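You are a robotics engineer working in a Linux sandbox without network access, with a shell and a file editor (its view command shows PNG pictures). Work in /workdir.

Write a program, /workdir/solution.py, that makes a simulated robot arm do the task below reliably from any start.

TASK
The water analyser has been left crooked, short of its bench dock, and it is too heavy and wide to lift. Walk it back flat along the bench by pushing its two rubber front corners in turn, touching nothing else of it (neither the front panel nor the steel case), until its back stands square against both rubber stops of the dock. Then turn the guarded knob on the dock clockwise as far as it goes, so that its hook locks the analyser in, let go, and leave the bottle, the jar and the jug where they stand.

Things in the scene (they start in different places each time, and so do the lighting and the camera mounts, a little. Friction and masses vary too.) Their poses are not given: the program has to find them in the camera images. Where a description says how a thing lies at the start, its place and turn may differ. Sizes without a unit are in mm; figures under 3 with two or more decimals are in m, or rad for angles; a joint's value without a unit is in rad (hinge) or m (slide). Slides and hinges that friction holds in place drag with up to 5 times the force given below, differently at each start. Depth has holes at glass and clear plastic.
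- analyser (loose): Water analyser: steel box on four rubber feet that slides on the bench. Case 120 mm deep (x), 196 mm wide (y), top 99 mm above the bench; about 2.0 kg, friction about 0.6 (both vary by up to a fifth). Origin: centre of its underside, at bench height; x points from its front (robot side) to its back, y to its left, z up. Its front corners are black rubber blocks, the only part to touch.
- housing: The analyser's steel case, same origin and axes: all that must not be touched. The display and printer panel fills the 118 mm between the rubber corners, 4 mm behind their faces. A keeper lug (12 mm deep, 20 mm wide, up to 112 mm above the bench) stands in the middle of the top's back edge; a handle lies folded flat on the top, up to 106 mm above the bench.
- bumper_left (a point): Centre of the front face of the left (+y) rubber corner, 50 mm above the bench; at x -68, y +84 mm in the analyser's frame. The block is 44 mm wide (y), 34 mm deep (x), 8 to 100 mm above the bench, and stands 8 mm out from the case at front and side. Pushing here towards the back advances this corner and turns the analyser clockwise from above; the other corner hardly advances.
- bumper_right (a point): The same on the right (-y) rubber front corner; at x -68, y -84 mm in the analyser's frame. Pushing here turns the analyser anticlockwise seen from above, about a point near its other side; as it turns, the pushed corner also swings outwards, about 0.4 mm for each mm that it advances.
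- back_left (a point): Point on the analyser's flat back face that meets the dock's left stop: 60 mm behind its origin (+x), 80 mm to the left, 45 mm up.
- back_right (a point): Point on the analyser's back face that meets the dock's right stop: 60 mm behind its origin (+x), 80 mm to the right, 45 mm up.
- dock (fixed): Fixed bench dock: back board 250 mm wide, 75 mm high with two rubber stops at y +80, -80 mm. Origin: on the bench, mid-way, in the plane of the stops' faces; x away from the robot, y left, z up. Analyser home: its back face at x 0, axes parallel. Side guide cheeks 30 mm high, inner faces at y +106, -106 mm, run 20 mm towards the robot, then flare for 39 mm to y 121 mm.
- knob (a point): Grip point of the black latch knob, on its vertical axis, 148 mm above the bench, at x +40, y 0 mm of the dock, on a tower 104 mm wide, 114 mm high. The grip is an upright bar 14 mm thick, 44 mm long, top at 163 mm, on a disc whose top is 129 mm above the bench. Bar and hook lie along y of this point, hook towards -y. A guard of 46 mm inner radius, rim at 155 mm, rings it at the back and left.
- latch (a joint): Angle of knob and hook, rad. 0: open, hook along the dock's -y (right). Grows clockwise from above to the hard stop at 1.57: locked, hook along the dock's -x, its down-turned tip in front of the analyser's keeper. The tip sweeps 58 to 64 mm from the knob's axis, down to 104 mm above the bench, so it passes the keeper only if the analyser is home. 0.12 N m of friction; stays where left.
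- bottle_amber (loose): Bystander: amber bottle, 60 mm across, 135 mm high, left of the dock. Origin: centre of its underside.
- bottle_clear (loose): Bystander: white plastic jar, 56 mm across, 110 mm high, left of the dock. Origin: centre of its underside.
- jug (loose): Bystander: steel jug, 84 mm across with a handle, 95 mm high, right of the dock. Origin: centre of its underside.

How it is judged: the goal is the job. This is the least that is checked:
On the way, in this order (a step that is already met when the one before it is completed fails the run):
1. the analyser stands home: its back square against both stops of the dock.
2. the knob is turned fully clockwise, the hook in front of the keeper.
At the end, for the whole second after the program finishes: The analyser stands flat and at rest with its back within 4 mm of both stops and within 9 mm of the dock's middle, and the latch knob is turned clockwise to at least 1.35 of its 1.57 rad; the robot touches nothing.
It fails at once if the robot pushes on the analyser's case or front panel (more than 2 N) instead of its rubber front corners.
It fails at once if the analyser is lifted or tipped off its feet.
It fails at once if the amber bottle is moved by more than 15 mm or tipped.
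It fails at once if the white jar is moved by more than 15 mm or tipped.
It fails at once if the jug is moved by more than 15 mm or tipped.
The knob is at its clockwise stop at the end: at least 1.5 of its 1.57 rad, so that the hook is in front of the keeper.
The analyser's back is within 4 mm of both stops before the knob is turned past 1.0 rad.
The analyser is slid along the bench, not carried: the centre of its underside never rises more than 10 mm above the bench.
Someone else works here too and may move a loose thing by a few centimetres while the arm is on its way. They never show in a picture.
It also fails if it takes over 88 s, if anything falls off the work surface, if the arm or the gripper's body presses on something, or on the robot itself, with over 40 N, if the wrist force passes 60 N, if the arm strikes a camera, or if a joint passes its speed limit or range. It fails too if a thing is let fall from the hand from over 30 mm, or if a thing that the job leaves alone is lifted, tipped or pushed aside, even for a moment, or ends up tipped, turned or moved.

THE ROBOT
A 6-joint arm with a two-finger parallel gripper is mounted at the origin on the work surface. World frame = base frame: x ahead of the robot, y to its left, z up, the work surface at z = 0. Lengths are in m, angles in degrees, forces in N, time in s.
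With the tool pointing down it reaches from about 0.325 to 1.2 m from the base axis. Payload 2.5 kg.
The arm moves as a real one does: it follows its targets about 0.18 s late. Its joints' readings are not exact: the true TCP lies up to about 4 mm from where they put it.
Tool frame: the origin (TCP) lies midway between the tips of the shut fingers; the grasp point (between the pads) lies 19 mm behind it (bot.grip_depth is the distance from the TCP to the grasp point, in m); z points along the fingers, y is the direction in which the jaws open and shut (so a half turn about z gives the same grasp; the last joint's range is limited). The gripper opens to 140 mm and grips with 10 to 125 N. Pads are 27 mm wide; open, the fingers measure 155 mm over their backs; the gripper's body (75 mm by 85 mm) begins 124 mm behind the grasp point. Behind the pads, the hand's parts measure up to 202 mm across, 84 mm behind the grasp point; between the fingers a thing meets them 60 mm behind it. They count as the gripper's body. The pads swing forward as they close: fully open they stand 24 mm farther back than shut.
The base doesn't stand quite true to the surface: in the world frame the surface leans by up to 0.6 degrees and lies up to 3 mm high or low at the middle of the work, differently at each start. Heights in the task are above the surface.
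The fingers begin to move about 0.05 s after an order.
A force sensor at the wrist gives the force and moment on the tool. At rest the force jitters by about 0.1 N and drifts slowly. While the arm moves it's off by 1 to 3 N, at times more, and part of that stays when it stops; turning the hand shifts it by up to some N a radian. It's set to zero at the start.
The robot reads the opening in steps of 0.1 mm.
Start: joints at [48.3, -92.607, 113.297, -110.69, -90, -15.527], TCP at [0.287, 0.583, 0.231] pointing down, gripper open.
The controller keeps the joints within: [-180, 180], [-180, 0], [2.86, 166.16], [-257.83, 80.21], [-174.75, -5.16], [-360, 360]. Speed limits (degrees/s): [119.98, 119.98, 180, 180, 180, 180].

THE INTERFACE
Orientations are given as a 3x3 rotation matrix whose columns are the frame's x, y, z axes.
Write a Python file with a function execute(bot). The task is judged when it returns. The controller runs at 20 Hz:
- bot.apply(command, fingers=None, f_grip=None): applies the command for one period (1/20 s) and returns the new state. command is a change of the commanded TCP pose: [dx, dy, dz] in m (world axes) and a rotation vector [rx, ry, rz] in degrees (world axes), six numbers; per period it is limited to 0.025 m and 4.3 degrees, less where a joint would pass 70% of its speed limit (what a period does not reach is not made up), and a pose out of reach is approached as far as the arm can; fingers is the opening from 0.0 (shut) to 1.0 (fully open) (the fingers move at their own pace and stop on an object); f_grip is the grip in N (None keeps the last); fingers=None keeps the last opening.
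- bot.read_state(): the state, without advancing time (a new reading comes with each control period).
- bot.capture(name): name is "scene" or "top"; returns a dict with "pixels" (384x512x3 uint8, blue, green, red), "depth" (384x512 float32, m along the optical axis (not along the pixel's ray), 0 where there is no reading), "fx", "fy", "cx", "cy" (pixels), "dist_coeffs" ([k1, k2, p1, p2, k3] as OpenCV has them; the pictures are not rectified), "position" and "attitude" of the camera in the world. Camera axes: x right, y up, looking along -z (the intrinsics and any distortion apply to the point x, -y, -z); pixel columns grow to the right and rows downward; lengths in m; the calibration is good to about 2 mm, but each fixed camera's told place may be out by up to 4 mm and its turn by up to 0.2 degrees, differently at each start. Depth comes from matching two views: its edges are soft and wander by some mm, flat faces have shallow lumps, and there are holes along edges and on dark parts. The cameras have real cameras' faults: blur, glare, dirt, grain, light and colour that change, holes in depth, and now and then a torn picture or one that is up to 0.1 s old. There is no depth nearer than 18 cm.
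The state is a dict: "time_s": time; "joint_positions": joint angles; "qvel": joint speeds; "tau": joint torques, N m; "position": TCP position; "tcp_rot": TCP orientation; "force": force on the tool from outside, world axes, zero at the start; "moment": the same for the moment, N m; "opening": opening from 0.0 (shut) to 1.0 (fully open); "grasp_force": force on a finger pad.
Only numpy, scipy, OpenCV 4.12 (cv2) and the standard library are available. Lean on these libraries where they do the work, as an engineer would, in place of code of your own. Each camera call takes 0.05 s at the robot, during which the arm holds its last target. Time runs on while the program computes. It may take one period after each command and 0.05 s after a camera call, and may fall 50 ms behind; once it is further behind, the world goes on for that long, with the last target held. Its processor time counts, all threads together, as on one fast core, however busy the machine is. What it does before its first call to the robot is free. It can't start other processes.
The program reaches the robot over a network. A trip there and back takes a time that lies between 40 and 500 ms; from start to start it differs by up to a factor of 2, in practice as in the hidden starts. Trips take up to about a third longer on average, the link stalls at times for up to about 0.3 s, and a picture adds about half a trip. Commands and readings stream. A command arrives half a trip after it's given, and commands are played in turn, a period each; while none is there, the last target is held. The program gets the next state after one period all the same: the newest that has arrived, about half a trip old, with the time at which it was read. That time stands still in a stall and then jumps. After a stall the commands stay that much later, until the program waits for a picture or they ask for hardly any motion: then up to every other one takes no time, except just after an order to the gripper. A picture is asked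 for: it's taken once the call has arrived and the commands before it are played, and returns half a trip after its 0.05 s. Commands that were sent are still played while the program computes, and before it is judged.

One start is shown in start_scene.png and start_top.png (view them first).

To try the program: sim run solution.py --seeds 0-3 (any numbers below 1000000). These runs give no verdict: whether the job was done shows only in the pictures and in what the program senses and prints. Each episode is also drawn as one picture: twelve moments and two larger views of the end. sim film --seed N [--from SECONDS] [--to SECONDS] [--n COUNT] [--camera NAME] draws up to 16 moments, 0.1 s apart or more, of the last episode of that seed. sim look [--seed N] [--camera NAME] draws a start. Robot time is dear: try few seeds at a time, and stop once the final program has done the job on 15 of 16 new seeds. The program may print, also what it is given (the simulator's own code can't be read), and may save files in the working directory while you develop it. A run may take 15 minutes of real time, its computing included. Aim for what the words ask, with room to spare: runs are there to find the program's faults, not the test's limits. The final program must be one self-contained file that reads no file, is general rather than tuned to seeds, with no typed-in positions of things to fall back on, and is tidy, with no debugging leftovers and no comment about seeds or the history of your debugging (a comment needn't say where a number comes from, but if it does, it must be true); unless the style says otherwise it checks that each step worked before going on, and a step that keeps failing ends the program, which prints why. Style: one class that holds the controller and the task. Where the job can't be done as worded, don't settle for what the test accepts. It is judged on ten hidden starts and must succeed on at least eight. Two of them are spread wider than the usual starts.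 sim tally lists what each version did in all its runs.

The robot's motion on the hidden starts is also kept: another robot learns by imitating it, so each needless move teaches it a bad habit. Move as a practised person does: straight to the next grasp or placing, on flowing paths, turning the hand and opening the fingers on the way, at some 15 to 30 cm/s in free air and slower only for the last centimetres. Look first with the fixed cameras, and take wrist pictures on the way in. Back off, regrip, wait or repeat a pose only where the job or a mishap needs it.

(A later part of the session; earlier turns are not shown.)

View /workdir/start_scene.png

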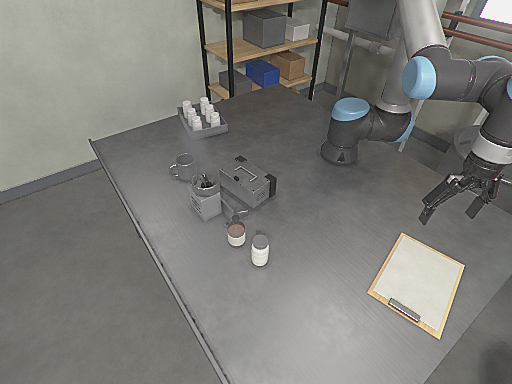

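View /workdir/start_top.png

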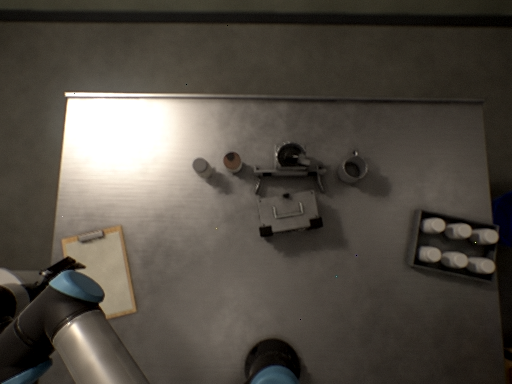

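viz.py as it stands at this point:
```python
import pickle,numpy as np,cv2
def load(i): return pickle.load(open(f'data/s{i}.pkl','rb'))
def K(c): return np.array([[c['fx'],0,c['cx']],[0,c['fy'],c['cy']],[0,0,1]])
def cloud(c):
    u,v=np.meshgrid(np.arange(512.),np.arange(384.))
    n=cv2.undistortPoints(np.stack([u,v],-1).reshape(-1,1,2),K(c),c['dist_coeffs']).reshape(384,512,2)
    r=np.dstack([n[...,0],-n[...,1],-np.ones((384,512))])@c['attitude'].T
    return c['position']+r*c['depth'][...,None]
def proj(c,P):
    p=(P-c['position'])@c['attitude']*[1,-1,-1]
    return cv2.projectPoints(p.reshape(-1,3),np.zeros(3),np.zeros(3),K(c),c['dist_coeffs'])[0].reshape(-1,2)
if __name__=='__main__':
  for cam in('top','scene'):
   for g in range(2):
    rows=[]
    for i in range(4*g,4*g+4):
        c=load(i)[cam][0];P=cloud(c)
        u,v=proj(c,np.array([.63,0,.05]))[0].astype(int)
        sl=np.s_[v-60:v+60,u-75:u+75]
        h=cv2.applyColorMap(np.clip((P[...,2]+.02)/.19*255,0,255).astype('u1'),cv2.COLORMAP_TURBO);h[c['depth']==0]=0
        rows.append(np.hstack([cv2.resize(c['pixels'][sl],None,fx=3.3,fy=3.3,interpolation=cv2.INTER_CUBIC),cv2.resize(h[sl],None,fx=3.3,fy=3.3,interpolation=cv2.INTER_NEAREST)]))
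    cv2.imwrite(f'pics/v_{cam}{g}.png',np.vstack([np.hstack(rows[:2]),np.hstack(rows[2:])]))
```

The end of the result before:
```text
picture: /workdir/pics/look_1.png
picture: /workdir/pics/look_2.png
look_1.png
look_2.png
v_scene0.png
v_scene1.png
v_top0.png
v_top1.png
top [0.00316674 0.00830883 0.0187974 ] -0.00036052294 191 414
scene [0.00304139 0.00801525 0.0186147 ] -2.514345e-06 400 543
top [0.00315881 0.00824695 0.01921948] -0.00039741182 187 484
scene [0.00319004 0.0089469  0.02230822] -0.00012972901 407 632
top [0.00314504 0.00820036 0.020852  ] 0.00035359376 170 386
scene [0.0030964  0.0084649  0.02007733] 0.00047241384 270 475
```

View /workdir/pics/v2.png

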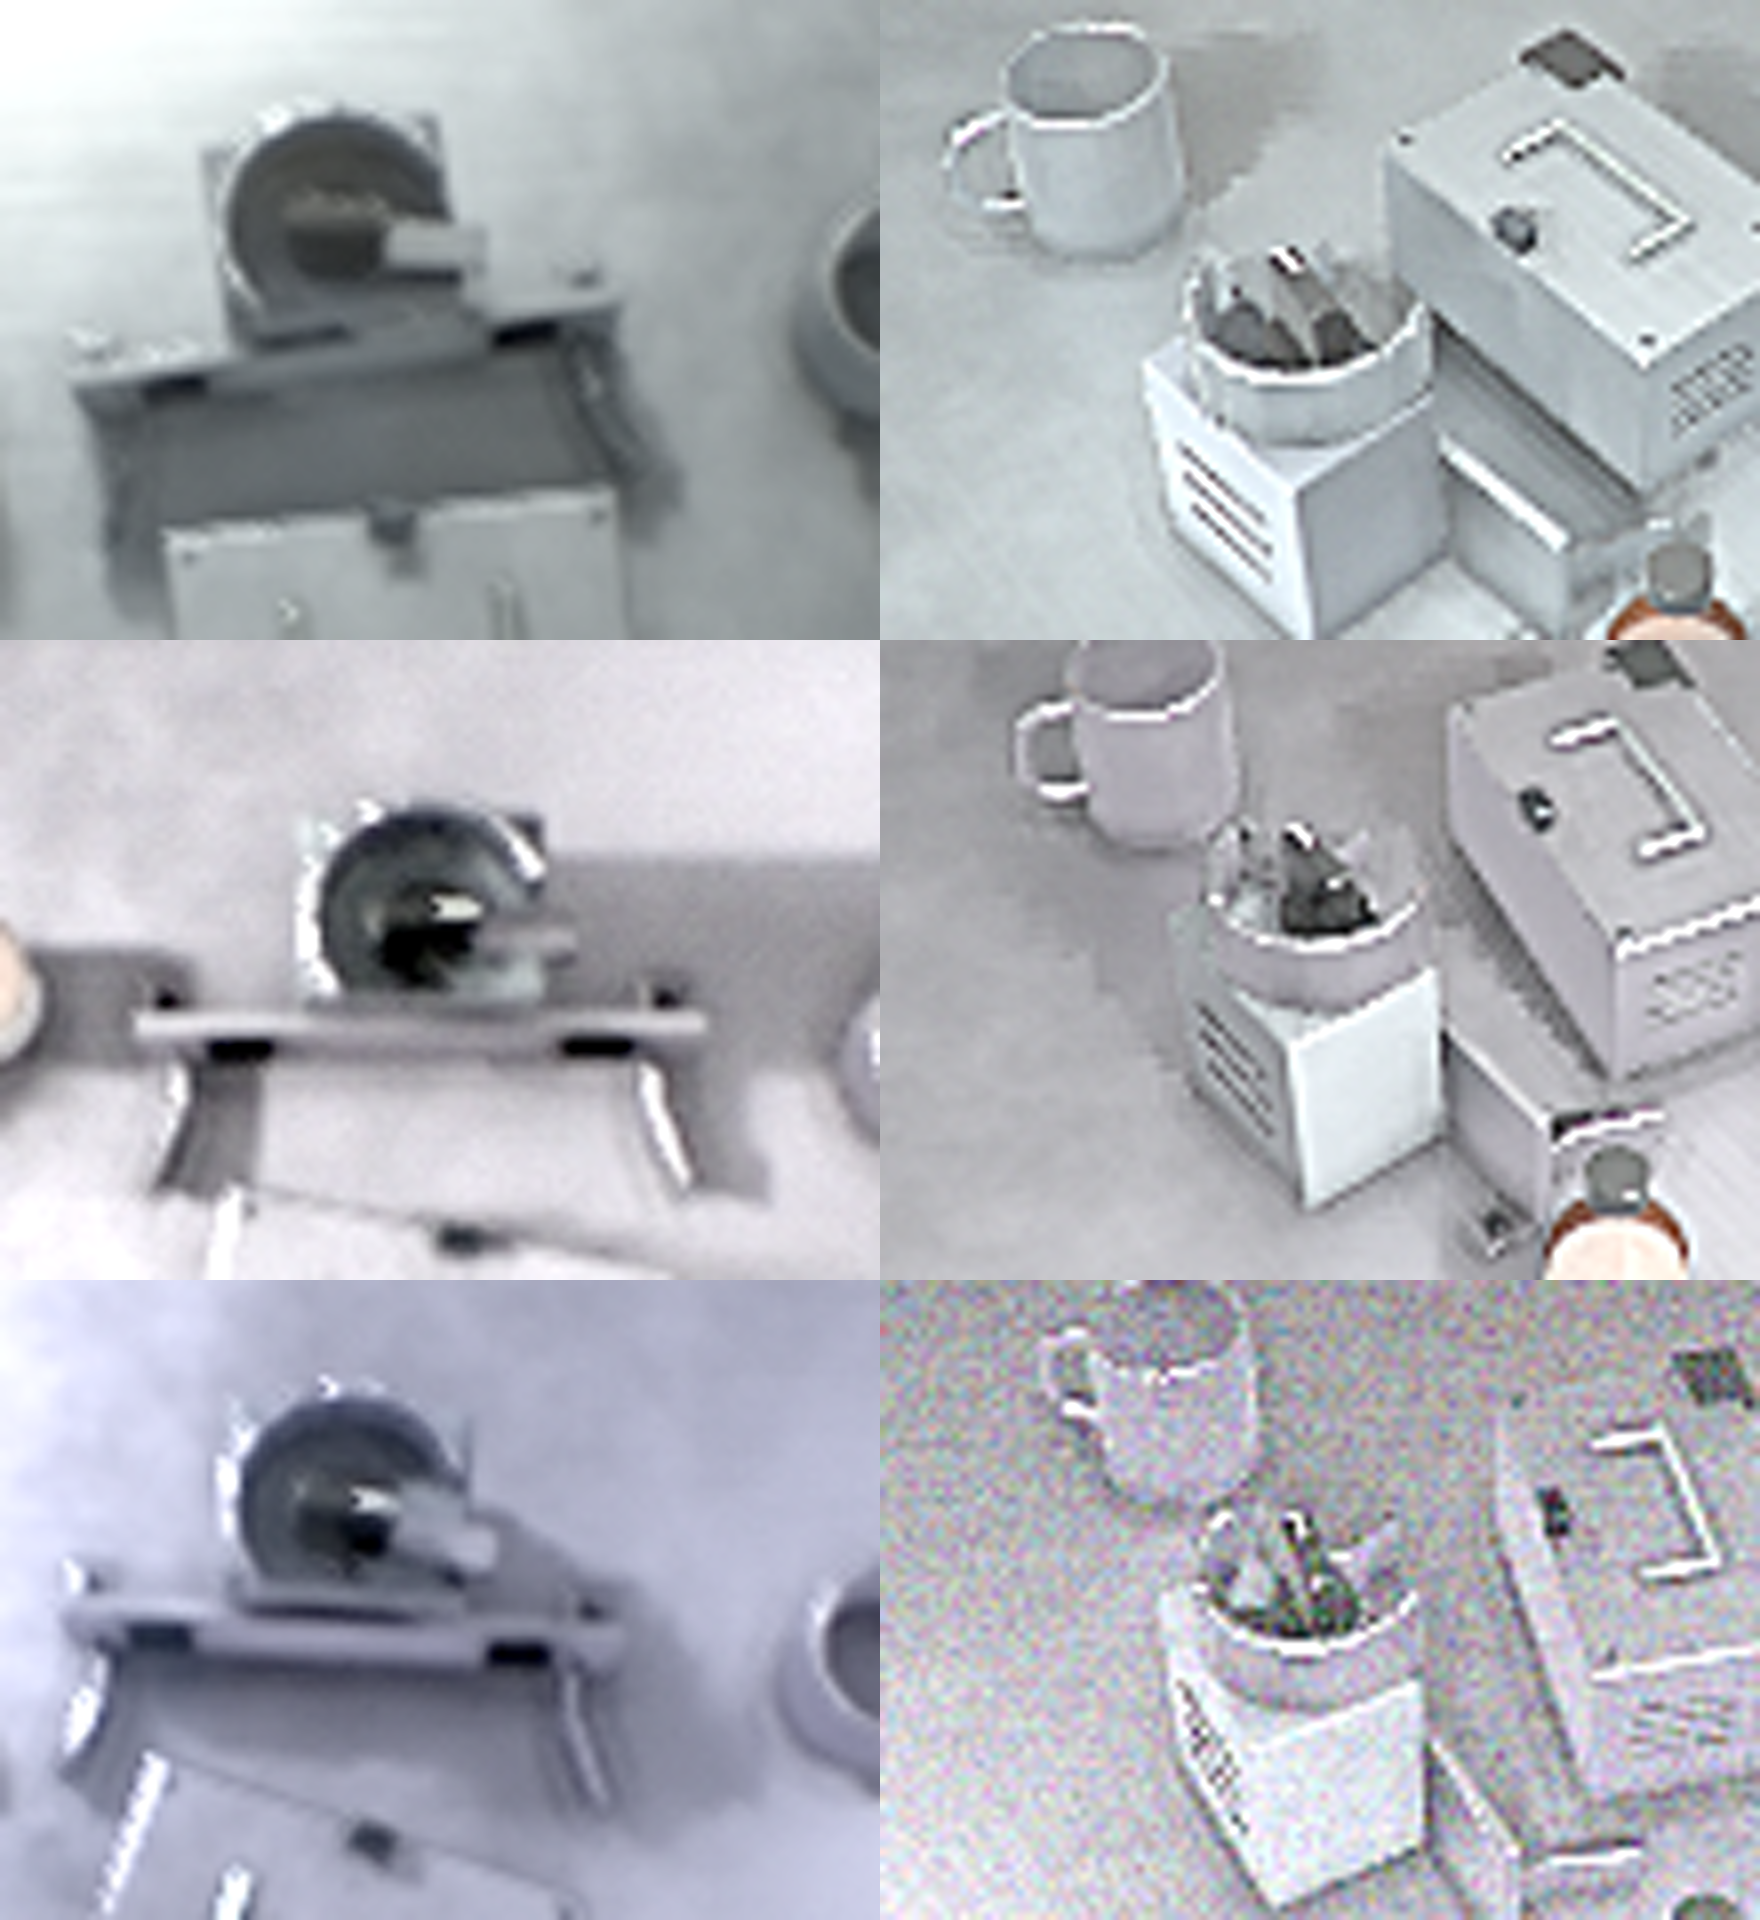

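```bash
cd /workdir; cat > per.py <<'E'
import cv2, numpy as np, time
from viz import load
def rot(a): return np.array([[np.cos(a),-np.sin(a)],[np.sin(a),np.cos(a)]])
def place(pose,p):
    p=np.array(p,float); p[...,:2]=p[...,:2]@rot(pose[2]).T+pose[:2]; return p
def K(c): return np.array([[c['fx'],0,c['cx']],[0,c['fy'],c['cy']],[0,0,1]])
def project(c,P):
    p=(np.reshape(P,(-1,3))-c['position'])@c['attitude']*[1,-1,-1]
    return cv2.projectPoints(p,np.zeros(3),np.zeros(3),K(c),c['dist_coeffs'])[0].reshape(-1,2)
def cloud(c):
    uv=np.dstack(np.meshgrid(np.arange(512.),np.arange(384.)))
    n=cv2.undistortPoints(uv.reshape(-1,1,2),K(c),c['dist_coeffs']).reshape(384,512,2)
    r=np.dstack([n[...,0],-n[...,1],-np.ones((384,512))])@c['attitude'].T
    d=c['depth']; o=c['position']
    bd=-o[2]/np.minimum(r[...,2],-1e-3); B=o+r*bd[...,None]
    m=(abs(d/bd-1)<.04)&(np.hypot(B[...,0]-.6,B[...,1])<.35)
    A=np.c_[B[m][:,:2]-[.6,0],np.ones(m.sum())]; y=(d/bd)[m]
    w=np.linalg.lstsq(A,y,rcond=None)[0];k=abs(A@w-y)<.008; w=np.linalg.lstsq(A[k],y[k],rcond=None)[0]
    print('   plane',np.round(np.degrees(w[:2])*o[2],2),round(w[2],4),end='')
    return (o+r*(d/np.median(y))[...,None])[d>0]
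CELL=.005
ANA=[(-.06,.06,-.098,.098,0,.099),(-.068,-.034,.062,.106,.008,.1),(-.068,-.034,-.106,-.062,.008,.1)]
KEEP=(.048,.06,-.01,.01,.099,.112)
DOCK=[(.006,.018,-.125,.125,0,.075),(.006,.092,-.052,.052,0,.13)]
STOPS=[(0,.006,s*.08-.015,s*.08+.015,.03,.06) for s in(1,-1)]
def coarse(P,boxes):
    lo=np.array([.25,-.5]);ij=np.round((P[:,:2]-lo)/CELL).astype(int);sh=(160,200)
    k=((ij>=0)&(ij<sh)).all(1)&(P[:,2]<.18);H=np.zeros(sh,'f4');np.maximum.at(H,tuple(ij[k].T),P[k,2].astype('f4'))
    g=np.dstack(np.meshgrid(*[np.arange(-32,33)*CELL]*2,indexing='ij'));best=[]
    for yaw in np.radians(np.arange(-45,46,3)):
        q=g@rot(yaw);T=np.zeros((65,65),'f4');M=T.copy()
        for b in boxes:
            out=np.maximum.reduce([b[0]-q[...,0],q[...,0]-b[1],b[2]-q[...,1],q[...,1]-b[3]])
            T=np.maximum(T,b[5]*np.clip(.5-out/CELL,0,1)).astype('f4');M[out<.02]=1
        e=cv2.matchTemplate(H,T,cv2.TM_SQDIFF,mask=M)/(T*T).sum()
        i=np.unravel_index(e.argmin(),e.shape);best.append((e[i],*(lo+(np.array(i)+32)*CELL),yaw))
    b=min(best);return np.array(b[1:]),b[0]
import itertools
def outline(c,pose,boxes):
    pts=[];nrm=[]
    for b in boxes:
        C=np.array(list(itertools.product(b[:2],b[2:4],b[4:])));uv=project(c,place(pose,C))
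        h=cv2.convexHull(uv.astype('f4'),returnPoints=False).ravel()
        for i,j in zip(h,np.roll(h,-1)):
            t=uv[j]-uv[i];L=np.hypot(*t);n=np.array([t[1],-t[0]])/L;n*=np.sign(n@(uv[i]-uv.mean(0)))
            k=int(round(L))
            for s in (np.arange(k)+.5)/max(k,1): pts.append(C[i]+s*(C[j]-C[i]));nrm.append(n)
    return np.array(pts),np.array(nrm)
def refine(c,pose,boxes):
    g=cv2.GaussianBlur(c['pixels'].astype('f4').mean(2),(0,0),.6)
    grid=np.array(list(itertools.product(range(-5,6),repeat=3)))
    for step in(.0025,.0008,.00025):
        p,n=outline(c,pose,boxes);uv=project(c,place(pose,p));st=np.array([step,step,step/.12])
        J=np.array([project(c,place(pose+d,p))-uv for d in np.diag(st)])
        U=uv+np.tensordot(grid,J,1)
        o,i=[cv2.remap(g,(U+s*n).astype('f4'),None,cv2.INTER_LINEAR) for s in(1,-1)]
        con=np.sqrt(o)-np.sqrt(i) if step>.001 else o-i
        k=con.mean(1).argmax();pose=pose+grid[k]*st
    return pose,np.mean((o[k]-i[k])/(o[k]+i[k]))
def rel(a,b): return np.r_[(b[:2]-a[:2])@rot(a[2]),b[2]-a[2]]
def f(p): return np.round(np.array(p)*[1e3,1e3,57.3],1)
def rect(c,pose,z,x0=0):
    g=np.dstack(np.meshgrid(x0-np.arange(-100,100,.5)/1e3,-np.arange(-140,140,.5)/1e3,indexing='ij'));g=np.dstack([g,np.full(g.shape[:2],z)])
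    a=cv2.remap(c['pixels'].astype('f4').mean(2),project(c,place(pose,g)).reshape(400,560,2).astype('f4'),None,cv2.INTER_CUBIC);return a/a.mean()
if __name__=='__main__':
    R=[]
    for s in range(8):
        d=load(s);t=time.process_time();P=cloud(d['top'][0]);t1=time.process_time();a,ea=coarse(P,ANA);k,ek=coarse(P,DOCK);t2=time.process_time();cloud(d['scene'][0])
        print('\n',s,f(a),round(ea,2),f(k),round(ek,2),t1-t,t2-t1)
        for j in range(3):
            t=time.process_time();A,sa=refine(d['top'][j],a,ANA[1:]+[KEEP]);t=time.process_time()-t
            B,sb=refine(d['scene'][j],A,[ANA[1],ANA[2][:4]+(.098,.1),KEEP]);D,sd=refine(d['top'][j],k,STOPS)
            print('    ',f(A),'%.2f'%sa,'scene-top',f(B-A),'%.2f'%sb,'dock',f(D),'%.2f'%sd,'rel',f(rel(D,A)),'%.3f'%t)
            R.append(np.vstack([np.hstack([rect(d['top'][j],A,.1),rect(d['scene'][j],B,.1),rect(d['scene'][j],D+np.r_[(B-A)[:2],0],.155,.03)]),np.hstack([rect(d['top'][j],D,z,.03) for z in(.075,.114,.155)])]))
    im=np.clip(np.mean(R,0)*140,0,255).astype('u1');im=cv2.cvtColor(im,8);im[::20,::20]=(0,0,255);cv2.imwrite('pics/r.png',im)
E
python3 per.py
```

View /workdir/pics/r.png

```text
   plane [-0.01 -0.36] 0.9988   plane [ 0.23 -0.52] 0.9897
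 0 [505. -25.   0.] 0.09 [620. -50.  -6.] 0.15 0.14540554 0.15353987999999996
     [503.6 -21.3  -0.6] 0.31 scene-top [-10.5  -6.   -0.2] 0.21 dock [623.8 -49.7  -8.5] 0.40 rel [-123.1   10.3    7.9] 0.019
     [503.6 -21.3  -0.6] 0.31 scene-top [-10.5  -6.   -0.2] 0.22 dock [623.8 -49.7  -8.5] 0.40 rel [-123.1   10.3    7.9] 0.048
     [503.6 -21.3  -0.6] 0.31 scene-top [-10.   -6.   -0.1] 0.21 dock [623.8 -49.7  -8.5] 0.40 rel [-123.1   10.3    7.9] 0.048
   plane [ 0.47 -0.26] 0.9954   plane [ 0.42 -0.15] 0.9989
 1 [535.  25.   6.] 0.05 [670.  40.   9.] 0.16 0.10928941999999964 0.20121380000000055
     [533.1  23.7   4.7] 0.30 scene-top [ 7.8 -2.5  0.5] 0.19 dock [669.8  43.3   7.6] 0.40 rel [-138.1   -1.5   -2.9] 0.016
     [533.1  23.7   4.7] 0.30 scene-top [ 8.  -2.   0.3] 0.19 dock [669.8  43.3   7.6] 0.40 rel [-138.1   -1.5   -2.9] 0.048
     [533.1  23.7   4.7] 0.30 scene-top [ 8.  -2.   0.3] 0.19 dock [669.8  43.3   7.6] 0.40 rel [-138.1   -1.5   -2.9] 0.047
   plane [-0.34 -0.37] 0.9939   plane [ 0.06 -0.56] 1.0111
 2 [525.  30. -21.] 0.08 [655.   5.  -6.] 0.24 0.11196441999999962 0.21779939999999876
     [527.5  25.6 -22.7] 0.36 scene-top [-1.   8.3 -0.1] 0.28 dock [655.3   5.6  -7.6] 0.57 rel [-129.3    3.   -15.1] 0.015
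     [526.9  25.  -22.7] 0.37 scene-top [-0.6  8.9  0. ] 0.28 dock [655.    4.8  -7.2] 0.59 rel [-129.6    4.1  -15.5] 0.047
     [527.7  26.1 -22.6] 0.36 scene-top [-1.1  8.  -0.1] 0.28 dock [654.8   4.8  -7.1] 0.57 rel [-128.7    5.5  -15.5] 0.046
   plane [-0.6   0.05] 0.9998   plane [-0.49 -0.04] 0.9977
 3 [505.  10.  -9.] 0.08 [645.   5.   3.] 0.3 0.11084265000000215 0.19797359000000014
     [502.8   4.5 -10.3] 0.32 scene-top [ 4.8  6.4 -0.4] 0.19 dock [645.8   9.8   1.3] 0.63 rel [-143.1   -2.   -11.6] 0.014
     [502.8   4.5 -10.3] 0.32 scene-top [ 5.   6.7 -0.3] 0.19 dock [645.8   9.8   1.3] 0.64 rel [-143.1   -2.   -11.6] 0.047
     [502.8   4.5 -10.3] 0.32 scene-top [ 4.8  6.4 -0.4] 0.19 dock [645.8   9.8   1.3] 0.63 rel [-143.1   -2.   -11.6] 0.061
   plane [0.45 0.05] 1.001   plane [ 0.47 -0.06] 0.998
 4 [540. 125. -21.] 0.08 [670. 115.  -9.] 0.18 0.09797748999999811 0.21417265999999913
     [542.2 123.3 -18.6] 0.38 scene-top [-0.2 -0.3 -0.3] 0.22 dock [669.4 110.3  -7.3] 0.56 rel [-127.8   -3.2  -11.4] 0.015
     [542.2 123.3 -18.6] 0.36 scene-top [-0.3 -0.5 -0.4] 0.22 dock [669.4 110.8  -7.3] 0.58 rel [-127.8   -3.7  -11.4] 0.049
     [542.  123.3 -18.6] 0.36 scene-top [ 0.  -0.5 -0.1] 0.22 dock [669.4 110.8  -7.3] 0.59 rel [-128.    -3.7  -11.4] 0.049
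   plane [-0.02 -0.47] 1.0009   plane [ 0.13 -0.34] 0.995
 5 [525.  55. -18.] 0.09 [665.  45.  -3.] 0.16 0.11108907999999929 0.19786234000000036
     [523.1  51.7 -19.7] 0.28 scene-top [ 4.4 -0.3  0.1] 0.21 dock [668.1  46.1  -4.1] 0.41 rel [-145.    -4.7  -15.6] 0.014
     [523.1  51.7 -19.7] 0.28 scene-top [ 4.2 -0.3 -0.1] 0.23 dock [668.1  46.1  -4.1] 0.41 rel [-145.    -4.7  -15.6] 0.048
     [523.1  51.7 -19.7] 0.28 scene-top [ 4.  -1.1 -0.1] 0.20 dock [668.1  46.1  -4.1] 0.41 rel [-145.    -4.7  -15.6] 0.048
   plane [0.41 0.04] 0.9996   plane [ 0.37 -0.1 ] 0.9983
 6 [545.  35.  -6.] 0.06 [660.  30.   0.] 0.25 0.1124056799999984 0.19660212000000143
     [545.2  36.5  -7.4] 0.33 scene-top [ 4.4 -0.3 -0.8] 0.27 dock [661.8  29.8  -2.1] 0.54 rel [-116.8    2.4   -5.3] 0.014
     [545.3  36.5  -7.3] 0.33 scene-top [ 4.2 -0.6 -1.1] 0.27 dock [661.8  29.5  -2.1] 0.58 rel [-116.7    2.6   -5.2] 0.047
     [545.3  36.4  -7.3] 0.34 scene-top [ 4.2 -0.3 -0.8] 0.27 dock [661.8  29.8  -2. ] 0.58 rel [-116.7    2.5   -5.3] 0.048
   plane [-0.34 -0.47] 0.9955   plane [-0.01 -0.61] 0.9991
 7 [515. 200.   3.] 0.07 [655. 180.  -6.] 0.18 0.11215882999999849 0.19524601999999902
     [518.2 195.3   6.1] 0.34 scene-top [-0.8  2.8  0. ] 0.19 dock [656.1 177.8  -4.4] 0.39 rel [-138.8    6.9   10.5] 0.024
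     [518.2 195.3   6.1] 0.33 scene-top [-0.8  2.8  0. ] 0.19 dock [656.3 177.8  -4.5] 0.39 rel [-139.1    6.6   10.6] 0.049
     [518.2 195.3   6.1] 0.33 scene-top [-0.8  2.8  0. ] 0.19 dock [656.3 177.8  -4.5] 0.39 rel [-139.1    6.6   10.6] 0.048
```

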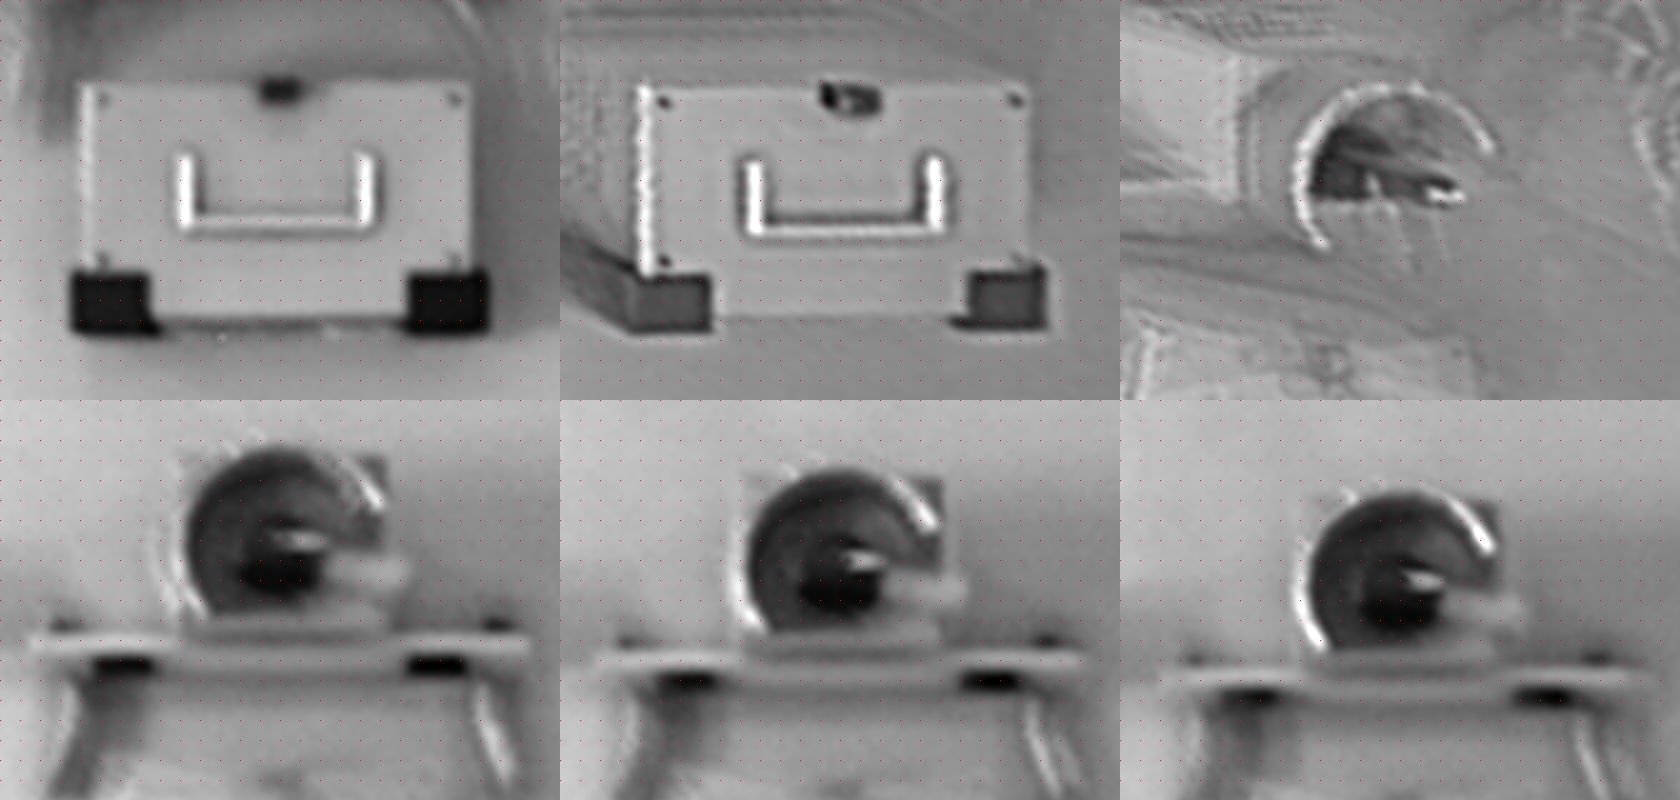

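```bash
cd /workdir; cat > solution.py <<'E'
"""Walk the water analyser into its dock by its rubber corners, then lock the latch.

Units are m, rad, N and s. A planar pose is (x, y, yaw). A hand pose is
(x, y, z, yaw, tilt): the TCP, the heading of the tool's x axis, and how far the
fingertips lead the wrist along that heading. A side is +1 (left) or -1 (right).
A box is (x0, x1, y0, y1, z0, z1) in the frame of the thing it belongs to.
"""
import itertools

import cv2
import numpy as np
from scipy.interpolate import BSpline
from scipy.optimize import least_squares
from scipy.spatial.transform import Rotation

PERIOD = 0.05
SIDES = (1, -1)

# Shapes as the cameras see them.
CORNERS = [(-0.066, -0.036, s * 0.084 - 0.02, s * 0.084 + 0.02, 0.01, 0.1) for s in SIDES]
CASE = (-0.06, 0.06, -0.098, 0.098, 0.0, 0.099)
KEEPER = (0.049, 0.059, -0.009, 0.009, 0.099, 0.112)
STOPS = [(0.002, 0.008, s * 0.08 - 0.015, s * 0.08 + 0.015, 0.03, 0.06) for s in SIDES]
BOARD = (0.008, 0.02, -0.125, 0.125, 0.0, 0.075)
TOWER = (0.008, 0.092, -0.052, 0.052, 0.0, 0.13)

# Height map of the bench in front of the robot.
MAP_ORIGIN = np.array([0.2, -0.55])
MAP_SHAPE = (140, 184)
CELL = 0.006

# Pushing.
HOME = np.array([-0.06, 0.0, 0.0])   # the analyser's pose in the dock's frame
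FRICTION_RADIUS = 0.09               # friction moment of its feet over their friction force
PUSH_HEIGHT = 0.045
PUSH_TILT = np.radians(10)
TIP_LEAD = 0.0133                    # from the TCP to the fingertips' leading edge
SEAT_FORCE = 21.0
HOME_GAP = 0.002

# Latch.
KNOB = np.array([0.04, 0.0, 0.14])   # the TCP on the knob, in the dock's frame
LOCKED = 1.57
KNOB_OPENING = 0.044 / 0.14
KNOB_GRIP = 40.0

FREE_SPEED = 0.28
PUSH_SPEED = 0.06
ACCELERATION = 0.7
TURN_RADIUS = 0.17                   # a turn of the hand is paced like travel at this radius


class StepFailed(Exception):
    """A step of the job did not work and cannot be put right."""


def rot(angle):
    c, s = np.cos(angle), np.sin(angle)
    return np.array([[c, -s], [s, c]])


def place(pose, points):
    """Points (2D or 3D) of the frame at `pose`, in the frame that the pose is given in."""
    points = np.array(points, float)
    points[..., :2] = points[..., :2] @ rot(pose[2]).T + pose[:2]
    return points


def trace(poses, x, y):
    """Where the body point (x, y) lies at each of the poses."""
    c, s = np.cos(poses[..., 2]), np.sin(poses[..., 2])
    return np.stack([poses[..., 0] + c * x - s * y, poses[..., 1] + s * x + c * y], -1)


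class DockAnalyser:
    """The controller and the task."""

    def __init__(self, bot):
        cv2.setNumThreads(1)
        self.analyser_templates = self.templates([CASE] + CORNERS)
        self.dock_templates = self.templates([BOARD, TOWER])
        self.search_grid = np.array(list(itertools.product(range(-5, 6), repeat=3)), np.float32)
        self.camera_shift = {"top": np.zeros(3), "scene": np.zeros(3)}
        self.touch_offset = 0.0
        self.analyser = self.dock = None
        self.bot = bot
        self.state = bot.read_state()
        self.hand = np.r_[self.state["position"], self.hand_yaw(), 0.0]
        self.tare()

    # ---------------------------------------------------------------- seeing

    def capture(self, name):
        view = dict(self.bot.capture(name))
        view["position"] = view["position"] + self.camera_shift[name]
        view["matrix"] = np.array([[view["fx"], 0, view["cx"]], [0, view["fy"], view["cy"]], [0, 0, 1]])
        grey = cv2.cvtColor(view["pixels"].astype(np.float32), cv2.COLOR_BGR2GRAY)
        view["grey"] = cv2.GaussianBlur(grey, (0, 0), 0.6)
        self.state = self.bot.read_state()
        return view

    @staticmethod
    def project(view, points):
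        local = (points - view["position"]) @ view["attitude"] * [1, -1, -1]
        zero = np.zeros(3)
        return cv2.projectPoints(local, zero, zero, view["matrix"], view["dist_coeffs"])[0][:, 0]

    @staticmethod
    def height_map(view):
        """Heights above the bench on a grid; the bench itself sets the depth's scale."""
        rows, cols = np.nonzero(view["depth"])
        flat = cv2.undistortPoints(np.c_[cols, rows].astype(np.float32)[:, None],
                                   view["matrix"], view["dist_coeffs"])[:, 0]
        local = np.c_[flat, np.ones(len(flat))] * view["depth"][rows, cols, None]
        rays = np.einsum("ij,nj->ni", view["attitude"] * [1, -1, -1], local)
        scale = -rays[:, 2] / view["position"][2]
        points = view["position"] + rays / np.median(scale[abs(scale - 1) < 0.04])
        cells = np.round((points[:, :2] - MAP_ORIGIN) / CELL).astype(int)
        keep = ((cells >= 0) & (cells < MAP_SHAPE)).all(1) & (points[:, 2] < 0.18)
        heights = np.zeros(MAP_SHAPE)
        np.maximum.at(heights, tuple(cells[keep].T), points[keep, 2])
        return heights.astype(np.float32)

    @staticmethod
    def templates(boxes):
        """Height maps of a thing at a range of yaws, each with a mask that includes a rim of bench."""
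        axis = np.arange(-26, 27) * CELL
        grid = np.dstack(np.meshgrid(axis, axis, indexing="ij"))
        result = []
        for yaw in np.radians(np.arange(-52, 53, 4)):
            x, y = np.moveaxis(grid @ rot(yaw), -1, 0)
            outside = [np.max([b[0] - x, x - b[1], b[2] - y, y - b[3]], 0) for b in boxes]
            heights = np.max([b[5] * np.clip(0.5 - d / CELL, 0, 1) for b, d in zip(boxes, outside)], 0)
            result.append((yaw, heights.astype(np.float32), (np.min(outside, 0) < 0.02).astype(np.float32)))
        return result

    @staticmethod
    def match(heights, templates):
        """The rough pose at which the templates fit the height map best."""
        fits = []
        for yaw, template, mask in templates:
            misfit, _, at, _ = cv2.minMaxLoc(cv2.matchTemplate(heights, template, cv2.TM_SQDIFF, mask=mask))
            centre = MAP_ORIGIN + (np.array(at[::-1]) + len(template) // 2) * CELL
            fits.append((misfit / np.sum(template ** 2), *centre, yaw))
        return np.array(min(fits)[1:])

    def outline(self, view, pose, boxes):
        """Points a pixel apart on the boxes' visible silhouettes, and their outward image normals."""
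        points, normals = [], []
        for box in boxes:
            vertices = np.array(list(itertools.product(box[:2], box[2:4], box[4:])))
            pixels = self.project(view, place(pose, vertices))
            hull = cv2.convexHull(pixels.astype(np.float32), returnPoints=False).ravel()
            for i, j in zip(hull, np.roll(hull, -1)):
                du, dv = pixels[j] - pixels[i]
                length = np.hypot(du, dv)
                along = np.linspace(vertices[i], vertices[j], 2 * round(length) + 1)[1::2]
                points.extend(along)
                normals.extend([(dv / length, -du / length)] * len(along))
        points, normals = np.array(points), np.array(normals)
        world = place(pose, points)
        seen = cv2.remap(view["depth"], self.project(view, world)[None].astype(np.float32), None, cv2.INTER_NEAREST)[0]
        visible = (seen == 0) | (seen > (view["position"] - world) @ view["attitude"][:, 2] - 0.05)
        return points[visible], normals[visible]

    def fit_dark_parts(self, views, pose, boxes):
        """Refine a pose so that the boxes cover dark patches. Returns it and their edges' contrast."""
        for step in (0.0025, 0.0008, 0.00025):
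            steps = np.array([step, step, step / 0.12])
            outer, inner = [], []
            for view in views:
                points, normals = self.outline(view, pose, boxes)
                if not len(points):
                    continue
                pixels = self.project(view, place(pose, points))
                slopes = [self.project(view, place(pose + d, points)) - pixels for d in np.diag(steps)]
                trials = pixels + np.einsum("gk,knc->gnc", self.search_grid, slopes)
                for samples, at in ((outer, trials + normals), (inner, trials - normals)):
                    samples.append(cv2.remap(view["grey"], at.astype(np.float32), None, cv2.INTER_LINEAR))
            if not outer:
                return pose, 0.0
            outer, inner = np.hstack(outer), np.hstack(inner)
            best = np.mean(np.sqrt(outer) - np.sqrt(inner), 1).argmax()
            pose = pose + self.search_grid[best] * steps
        return pose, np.mean((outer[best] - inner[best]) / (outer[best] + inner[best] + 1))

    def survey(self):
        top, scene = self.capture("top"), self.capture("scene")
        heights = self.height_map(top)
        dock, dock_contrast = self.fit_dark_parts([top], self.match(heights, self.dock_templates), STOPS)
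        above, contrast = self.fit_dark_parts([top], self.match(heights, self.analyser_templates), CORNERS + [KEEPER])
        aside, c2 = self.fit_dark_parts([scene], above, CORNERS + [KEEPER])
        disagreement = np.r_[(aside - above)[:2], 0.0]
        self.camera_shift = {"top": 0.4 * disagreement, "scene": -0.6 * disagreement}
        self.dock = dock + self.camera_shift["top"]
        self.analyser = above + self.camera_shift["top"]

    def track(self, expected):
        views = [self.capture("top"), self.capture("scene")]
        pose, contrast = self.fit_dark_parts(views, expected, CORNERS + [KEEPER])
        if contrast < 0.15:
            rough = self.match(self.height_map(views[0]), self.analyser_templates)
            pose, contrast = self.fit_dark_parts(views, rough, CORNERS + [KEEPER])
        if contrast < 0.12:
            raise StepFailed("lost sight of the analyser")
        self.analyser = pose

    # ---------------------------------------------------------------- moving

    @staticmethod
    def attitude(hand):
        return Rotation.from_euler("ZYX", [hand[3], -hand[4], np.pi])

    def hand_yaw(self):
        return np.arctan2(self.state["tcp_rot"][1, 0], self.state["tcp_rot"][0, 0])

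    def tare(self):
        self.force_zero, self.moment_zero = self.state["force"], self.state["moment"]

    def force(self):
        return self.state["force"] - self.force_zero

    def command(self, hand, fingers=None, grip=None):
        turn = (self.attitude(hand) * self.attitude(self.hand).inv()).as_rotvec(degrees=True)
        self.state = self.bot.apply(np.r_[hand[:3] - self.hand[:3], turn], fingers, grip)
        self.hand = np.array(hand)

    def curve(self, *controls):
        """A smooth path of hand poses from the present one to the last control, drawn by the others."""
        controls = np.array([self.hand, *controls])
        degree = min(3, len(controls) - 1)
        knots = np.r_[[0] * degree, np.linspace(0, 1, len(controls) - degree + 1), [1] * degree]
        return BSpline(knots, controls, degree)(np.linspace(0, 1, 200))

    @staticmethod
    def pace(path, limit=FREE_SPEED):
        """One hand pose per period along a path, from rest to rest, within the speed limit at each point."""
        moves = np.diff(path, axis=0) * [1, 1, 1, TURN_RADIUS, TURN_RADIUS]
        lengths = np.linalg.norm(moves, axis=1) + 1e-9
        bend = np.linalg.norm(np.diff(moves / lengths[:, None], axis=0), axis=1) / lengths[1:]
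        cornering = np.maximum(np.sqrt(ACCELERATION / (bend + 1e-9)), PUSH_SPEED)
        squared = np.minimum(np.r_[0, cornering, 0], limit) ** 2
        ramp = 2 * ACCELERATION * np.r_[0, np.cumsum(lengths)]
        squared = np.minimum(np.minimum.accumulate(squared - ramp) + ramp,
                             np.minimum.accumulate((squared + ramp)[::-1])[::-1] - ramp)
        speeds = np.sqrt(np.maximum(squared, 1e-10))
        times = np.r_[0, np.cumsum(2 * lengths / (speeds[1:] + speeds[:-1]))]
        ticks = np.linspace(0, times[-1], int(times[-1] / PERIOD) + 2)[1:]
        return np.column_stack([np.interp(ticks, times, column) for column in path.T])

    def travel(self, path, limit=FREE_SPEED, fingers=None):
        for hand in self.pace(path, limit):
            self.command(hand, fingers)

    # ---------------------------------------------------------------- walking the analyser

    def in_dock(self):
        """The analyser's pose in the dock's frame."""
        offset = self.analyser - self.dock
        return np.r_[offset[:2] @ rot(self.dock[2]), offset[2]]

    def in_world(self, poses):
        return place(self.dock, poses) + [0, 0, self.dock[2]]

    @staticmethod
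    def gap(poses, side):
        """Distance from the analyser's back to the stop on this side, for poses in the dock's frame."""
        return -trace(poses, 0.06, side * 0.08)[..., 0]

    @staticmethod
    def slide(pose, side, slant, length, count):
        """Poses of the analyser while a corner is pushed `length` on, by a force `slant` inwards of square."""
        corner = np.array([-0.068, side * 0.084])
        fx, fy = np.cos(slant), -side * np.sin(slant)
        pivot = np.array([-fy, fx]) * FRICTION_RADIUS ** 2 / (corner[0] * fy - corner[1] * fx)
        poses = np.empty((count, 3))
        poses[:, :2] = place(pose, pivot)
        poses[:, 2] = pose[2] - side * length / np.hypot(*(corner - pivot)) * np.arange(count) / (count - 1)
        return np.column_stack([trace(poses, *-pivot), poses[:, 2]])

    def plan_cost(self, strokes, pose, side):
        """Residuals of a walk: end at home, clear the cheeks and stops, push squarely, swing little."""
        strokes = strokes.reshape(-1, 2)
        walk = []
        for slant, length in strokes:
            walk.append(self.slide(pose, side, slant, length, 5)[1:])
            pose, side = walk[-1][-1], -side
        walk = np.array(walk)
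        ends = walk[:, -1]
        cost = [(pose - HOME) / [0.001, 0.002, 0.01], (strokes[:, 0] - 0.1) / 0.3, ends[:, 2] / 0.15]
        for s in SIDES:
            edge = trace(walk, 0.06, s * 0.098).reshape(-1, 2)
            cheek = np.interp(edge[:, 0], [-0.1, -0.065, -0.059, -0.02], [0.2, 0.121, 0.121, 0.106])
            cost += [np.maximum(s * edge[:, 1] - cheek + 0.004, 0) / 0.002, np.minimum(self.gap(ends, s), 0) / 0.001]
        return np.concatenate(cost)

    def plan(self, sides):
        """The side, slant and length of the first stroke of the best walk home."""
        walks = []
        for side in sides:
            previous = np.inf
            for count in range(1, 7):
                fit = least_squares(self.plan_cost, np.tile([0.1, 0.03], count), args=(self.in_dock(), side),
                                    bounds=(np.tile([-0.3, 0.0], count), np.tile([0.5, 0.14], count)),
                                    x_scale=np.tile([0.3, 0.02], count), ftol=1e-2, max_nfev=15)
                cost = fit.cost + count
                walks.append((cost, side, *fit.x[:2]))
                if fit.cost < 1 or cost > previous:
                    break
                previous = cost
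        return min(walks)[1:]

    def at_corner(self, poses, side, back=0.0, up=0.0):
        """Hand poses with the fingertips `back` short of a rubber corner of the analyser at `poses`."""
        tip = trace(poses, -0.068 - TIP_LEAD + self.touch_offset - back, side * 0.086)
        return np.stack(np.broadcast_arrays(tip[..., 0], tip[..., 1], PUSH_HEIGHT + up, poses[..., 2], PUSH_TILT), -1)

    def approach(self, side):
        above = self.at_corner(self.analyser, side, 0.04, 0.085)
        middle = (self.hand + 3 * above) / 4
        middle[2] = self.hand[2]
        self.travel(self.curve(middle, above), fingers=0.0)
        self.track(self.analyser)
        self.tare()

    def push(self, side, slant, length, lead_in, doubt):
        start = self.in_dock()
        seat = self.gap(self.slide(start, side, slant, length, 2)[-1], side) < 0.006
        poses = self.slide(start, side, slant, length + (0.014 if seat else 0.0), 150)
        stroke = self.at_corner(self.in_world(poses), side)
        way = self.curve(*lead_in, stroke[0])[:-1]
        to_corner = np.linalg.norm(way[:, :3] - stroke[0, :3], axis=1)
        limit = np.r_[np.interp(to_corner, [0.01, 0.05], [PUSH_SPEED, FREE_SPEED]), [PUSH_SPEED] * len(stroke)]
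        to_stop = np.r_[to_corner + self.gap(start, side), self.gap(poses, side)]
        limit = np.minimum(limit, np.maximum(0.008, 6 * (to_stop - doubt)))
        blocked = False
        for hand in self.pace(np.vstack([way, stroke]), limit):
            self.command(hand)
            distances = np.linalg.norm(stroke[:, :3] - self.state["position"], axis=1)
            if distances.min() < 0.02 and np.linalg.norm(self.force()[:2]) > SEAT_FORCE:
                blocked = True
                break
        self.track(self.in_world(poses[np.linalg.norm(stroke - self.hand, axis=1).argmin()]))
        miss = self.state["position"][:2] - self.at_corner(self.analyser, side)[:2]
        self.touch_offset += (miss @ rot(self.analyser[2]))[0]
        return blocked

    def walk_home(self):
        self.approach(self.plan(SIDES)[0])
        side, slant, length = self.plan(SIDES)
        lead_in = [self.at_corner(self.analyser, side, 0.04, 0.03), self.at_corner(self.analyser, side, 0.035)]
        doubt = 0.008
        for _ in range(10):
            blocked = self.push(side, slant, length, lead_in, doubt)
            if blocked and max(self.gap(self.in_dock(), s) for s in SIDES) < HOME_GAP:
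                return side
            lead_in = [self.at_corner(self.analyser, side, 0.035), self.at_corner(self.analyser, 0, 0.04),
                       self.at_corner(self.analyser, -side, 0.04), self.at_corner(self.analyser, -side, 0.015)]
            side, slant, length = self.plan([-side])
            doubt = 0.002
        raise StepFailed("the analyser would not go home")

    # ---------------------------------------------------------------- locking

    def comply(self, yaw, fingers=None, grip=None):
        hand = self.hand.copy()
        hand[:2] += np.clip(self.force()[:2] * 0.0002, -0.01, 0.01) * PERIOD
        hand[3] = yaw
        self.command(hand, fingers, grip)

    def lock(self, side):
        angle = 0.1
        grasp = np.r_[place(self.dock, KNOB + [self.touch_offset, 0, 0]), self.dock[2] + LOCKED - angle, 0.0]
        clear = self.at_corner(self.analyser, side, 0.03, 0.14)
        clear[3] += 0.3
        path = self.curve(self.at_corner(self.analyser, side, 0.03), self.at_corner(self.analyser, side, 0.03, 0.06),
                          clear, grasp + [0, 0, 0.07, 0, 0], grasp + [0, 0, 0.04, 0, 0], grasp)
        self.travel(path, np.interp(np.linalg.norm(path[:, :3] - grasp[:3], axis=1), [0.02, 0.06], [0.08, FREE_SPEED]), KNOB_OPENING)
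        for _ in range(5):
            self.command(self.hand)
        self.tare()
        for _ in range(30):
            self.comply(grasp[3], 0.0, KNOB_GRIP)
        for yaw in np.linspace(grasp[3], self.dock[2] - 0.05, 60):
            self.comply(yaw)
        for _ in range(10):
            self.comply(yaw)
        for _ in range(10):
            self.command(self.hand, KNOB_OPENING)
        self.travel(self.curve(self.hand + [0, 0, 0.06, 0, 0]))

    def run(self):
        try:
            self.survey()
            self.lock(self.walk_home())
        except StepFailed as failure:
            print("Stopped:", failure)


def execute(bot):
    DockAnalyser(bot).run()
E
cat > tail.py <<'E'

import pickle,time as _t
def _f(p): return np.round(np.array(p)*[1e3,1e3,57.3],1)
class _Bot:
    def __init__(s,b): s.b=b; s.log=[]; s.pics=[]; s.c=None; s.ph=''
    def read_state(s): return s.b.read_state()
    def capture(s,n):
        v=s.b.capture(n); s.pics.append((n,s.b.read_state(),v)); return v
    def apply(s,c,f=None,g=None):
        st=s.b.apply(c,f,g); s.log.append((s.ph,s.c.hand.copy(),st,s.c.force_zero,s.c.moment_zero)); return st
def execute(bot):
    b=_Bot(bot); c=DockAnalyser(b); b.c=c; ev=[]
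    def wrap(n,show):
        if not hasattr(c,n): return
        o=getattr(c,n)
        def w(*a,**k):
            if show is None or n=='push': b.ph=n
            t=_t.process_time(); r=o(*a,**k); t=_t.process_time()-t
            ev.append((n,len(b.pics),None if c.analyser is None else c.analyser.copy()))
            print('%5.2f'%c.state['time_s'],n,show(a,r,t) if show else r); return r
        setattr(c,n,w)
    last=[0]; o=c.fit_dark_parts
    def fd(*a):
        r=o(*a); last.append(round(float(r[1]),2)); return r
    c.fit_dark_parts=fd
    def cs():
        r=last[1:]; del last[1:]; return r
    wrap('survey',lambda a,r,t:f"dock {_f(c.dock)} rel {_f(c.in_dock())} shift {_f(c.camera_shift['top'])} {cs()} latch {getattr(c,'latch',0):.2f} cpu {t:.2f}")
    wrap('track',lambda a,r,t:f"rel {_f(c.in_dock())} err {_f(c.analyser-a[0])} gaps {[round(float(c.gap(c.in_dock(),s))*1e3,1) for s in SIDES]} {cs()} cpu {t:.2f}")
    wrap('plan',lambda a,r,t:f"{np.round(r,3)} cpu {t:.2f}")
    wrap('push',lambda a,r,t:f"{r} touch {c.touch_offset*1e3:.1f} F {c.force().round(1)}")
    for n in('approach','lock','reach_knob','grip_knob','turn_knob','let_go'): wrap(n,None)
    try: c.run()
    finally:
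        b.capture('top'); b.capture('scene')
        tag='%.5f'%b.pics[0][2]['position'][0]; print('tag',tag)
        pickle.dump(dict(log=b.log,pics=b.pics,dock=c.dock,shift=c.camera_shift,ev=ev),open('data/r_%s.pkl'%tag,'wb'))
E
cat solution.py tail.py > dev.py; sim run dev.py --seeds 4
```

```text
seed 4: ran (23.44 s, 0.63 s of it while the program computed)
  peaks (forces smoothed over 0.04 s; joint_speed as a share of its limit): {'wrist_N': 42.07, 'joint_speed': 0.34}
  printed:
     0.24 survey dock [666.8 111.   -7.1] rel [-125.8   -2.6  -11.6] shift [-0.4  0.   0. ] [0.56, 0.52, 0.26] latch 0.00 cpu 0.19
     0.24 plan [-1.     0.043  0.082] cpu 0.05
     3.26 track rel [-125.5   -2.6  -11.3] err [0.2 0.  0.2] gaps [51.0, 82.4] [0.37] cpu 0.03
     3.26 approach None
     3.26 plan [-1.     0.042  0.082] cpu 0.06
     5.17 track rel [-120.2   -3.4   -8. ] err [-6.   1.  -3.3] gaps [49.7, 71.9] [0.34] cpu 0.03
     5.17 push True touch 9.3 F [-22.8   4.8  20.5]
     5.17 plan [1.    0.14  0.017] cpu 0.04
     7.05 track rel [-114.    -4.9   -8.1] err [ 2.2 -0.5  2. ] gaps [43.4, 65.9] [0.32] cpu 0.03
     7.05 push True touch 7.9 F [-18.3  10.3  15.3]
     7.05 plan [-1.     0.119  0.064] cpu 0.01
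     8.93 track rel [-108.6   -5.7   -7.9] err [ 0.  -0.8 -2.7] gaps [38.2, 60.2] [0.33] cpu 0.04
     8.93 push True touch 10.0 F [-25.3   1.4  22.8]
     8.93 plan [1.    0.111 0.011] cpu 0.04
    10.85 track rel [-101.5   -6.8   -8.3] err [ 2.7 -0.3  2. ] gaps [30.5, 53.6] [0.33] cpu 0.03
    10.85 push True touch 8.3 F [-18.3  10.2  14.9]
    10.85 plan [-1.     0.21   0.053] cpu 0.01
    12.72 track rel [-95.1  -7.   -7.8] err [ 0.3 -0.8 -2.4] gaps [24.8, 46.4] [0.3] cpu 0.03
    12.72 push True touch 9.5 F [-26.   -0.3  22.6]
    12.72 plan [1.  0.1 0. ] cpu 0.02
    14.44 track rel [-91.1  -6.8  -6.3] err [ 4.  -0.3  1.5] gaps [22.7, 40.3] [0.34] cpu 0.03
    14.44 push False touch 5.9 F [-21.2   8.2  19.3]
    14.44 plan [-1.     0.309  0.039] cpu 0.01
    16.31 track rel [-85.9  -6.3  -4.8] err [-1.3 -0.8 -1.2] gaps [19.5, 32.8] [0.31] cpu 0.03
    16.31 push True touch 6.9 F [-25.6  -3.1  21.4]
    16.31 plan [1.    0.099 0.   ] cpu 0.04
    18.08 track rel [-83.4  -6.2  -4.1] err [ 2.5 -0.3  0.7] gaps [17.9, 29.3] [0.37] cpu 0.04
    18.08 push False touch 3.8 F [-21.4   1.5  19.4]
    18.08 plan [-1.     0.36   0.028] cpu 0.01
    20.01 track rel [-79.6  -4.9  -1.7] err [-4.3 -0.8 -0.9] gaps [17.3, 22.0] [0.31] cpu 0.03
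    20.01 push True touch 7.2 F [-23.9  -4.9  19.9]
    20.01 plan [1.    0.099 0.   ] cpu 0.04
    21.79 track rel [-76.6  -4.5  -0.7] err [3.  0.  0.9] gaps [15.5, 17.6] [0.37] cpu 0.03
    21.79 push False touch 3.9 F [-22.9   0.7  21.1]
    21.79 plan [-1.     0.309  0.017] cpu 0.01
    Stopped: the analyser would not go home
    tag 0.41320
seed 4 drawn, picture: /workdir/pics/film_9_4.png
1 run
```

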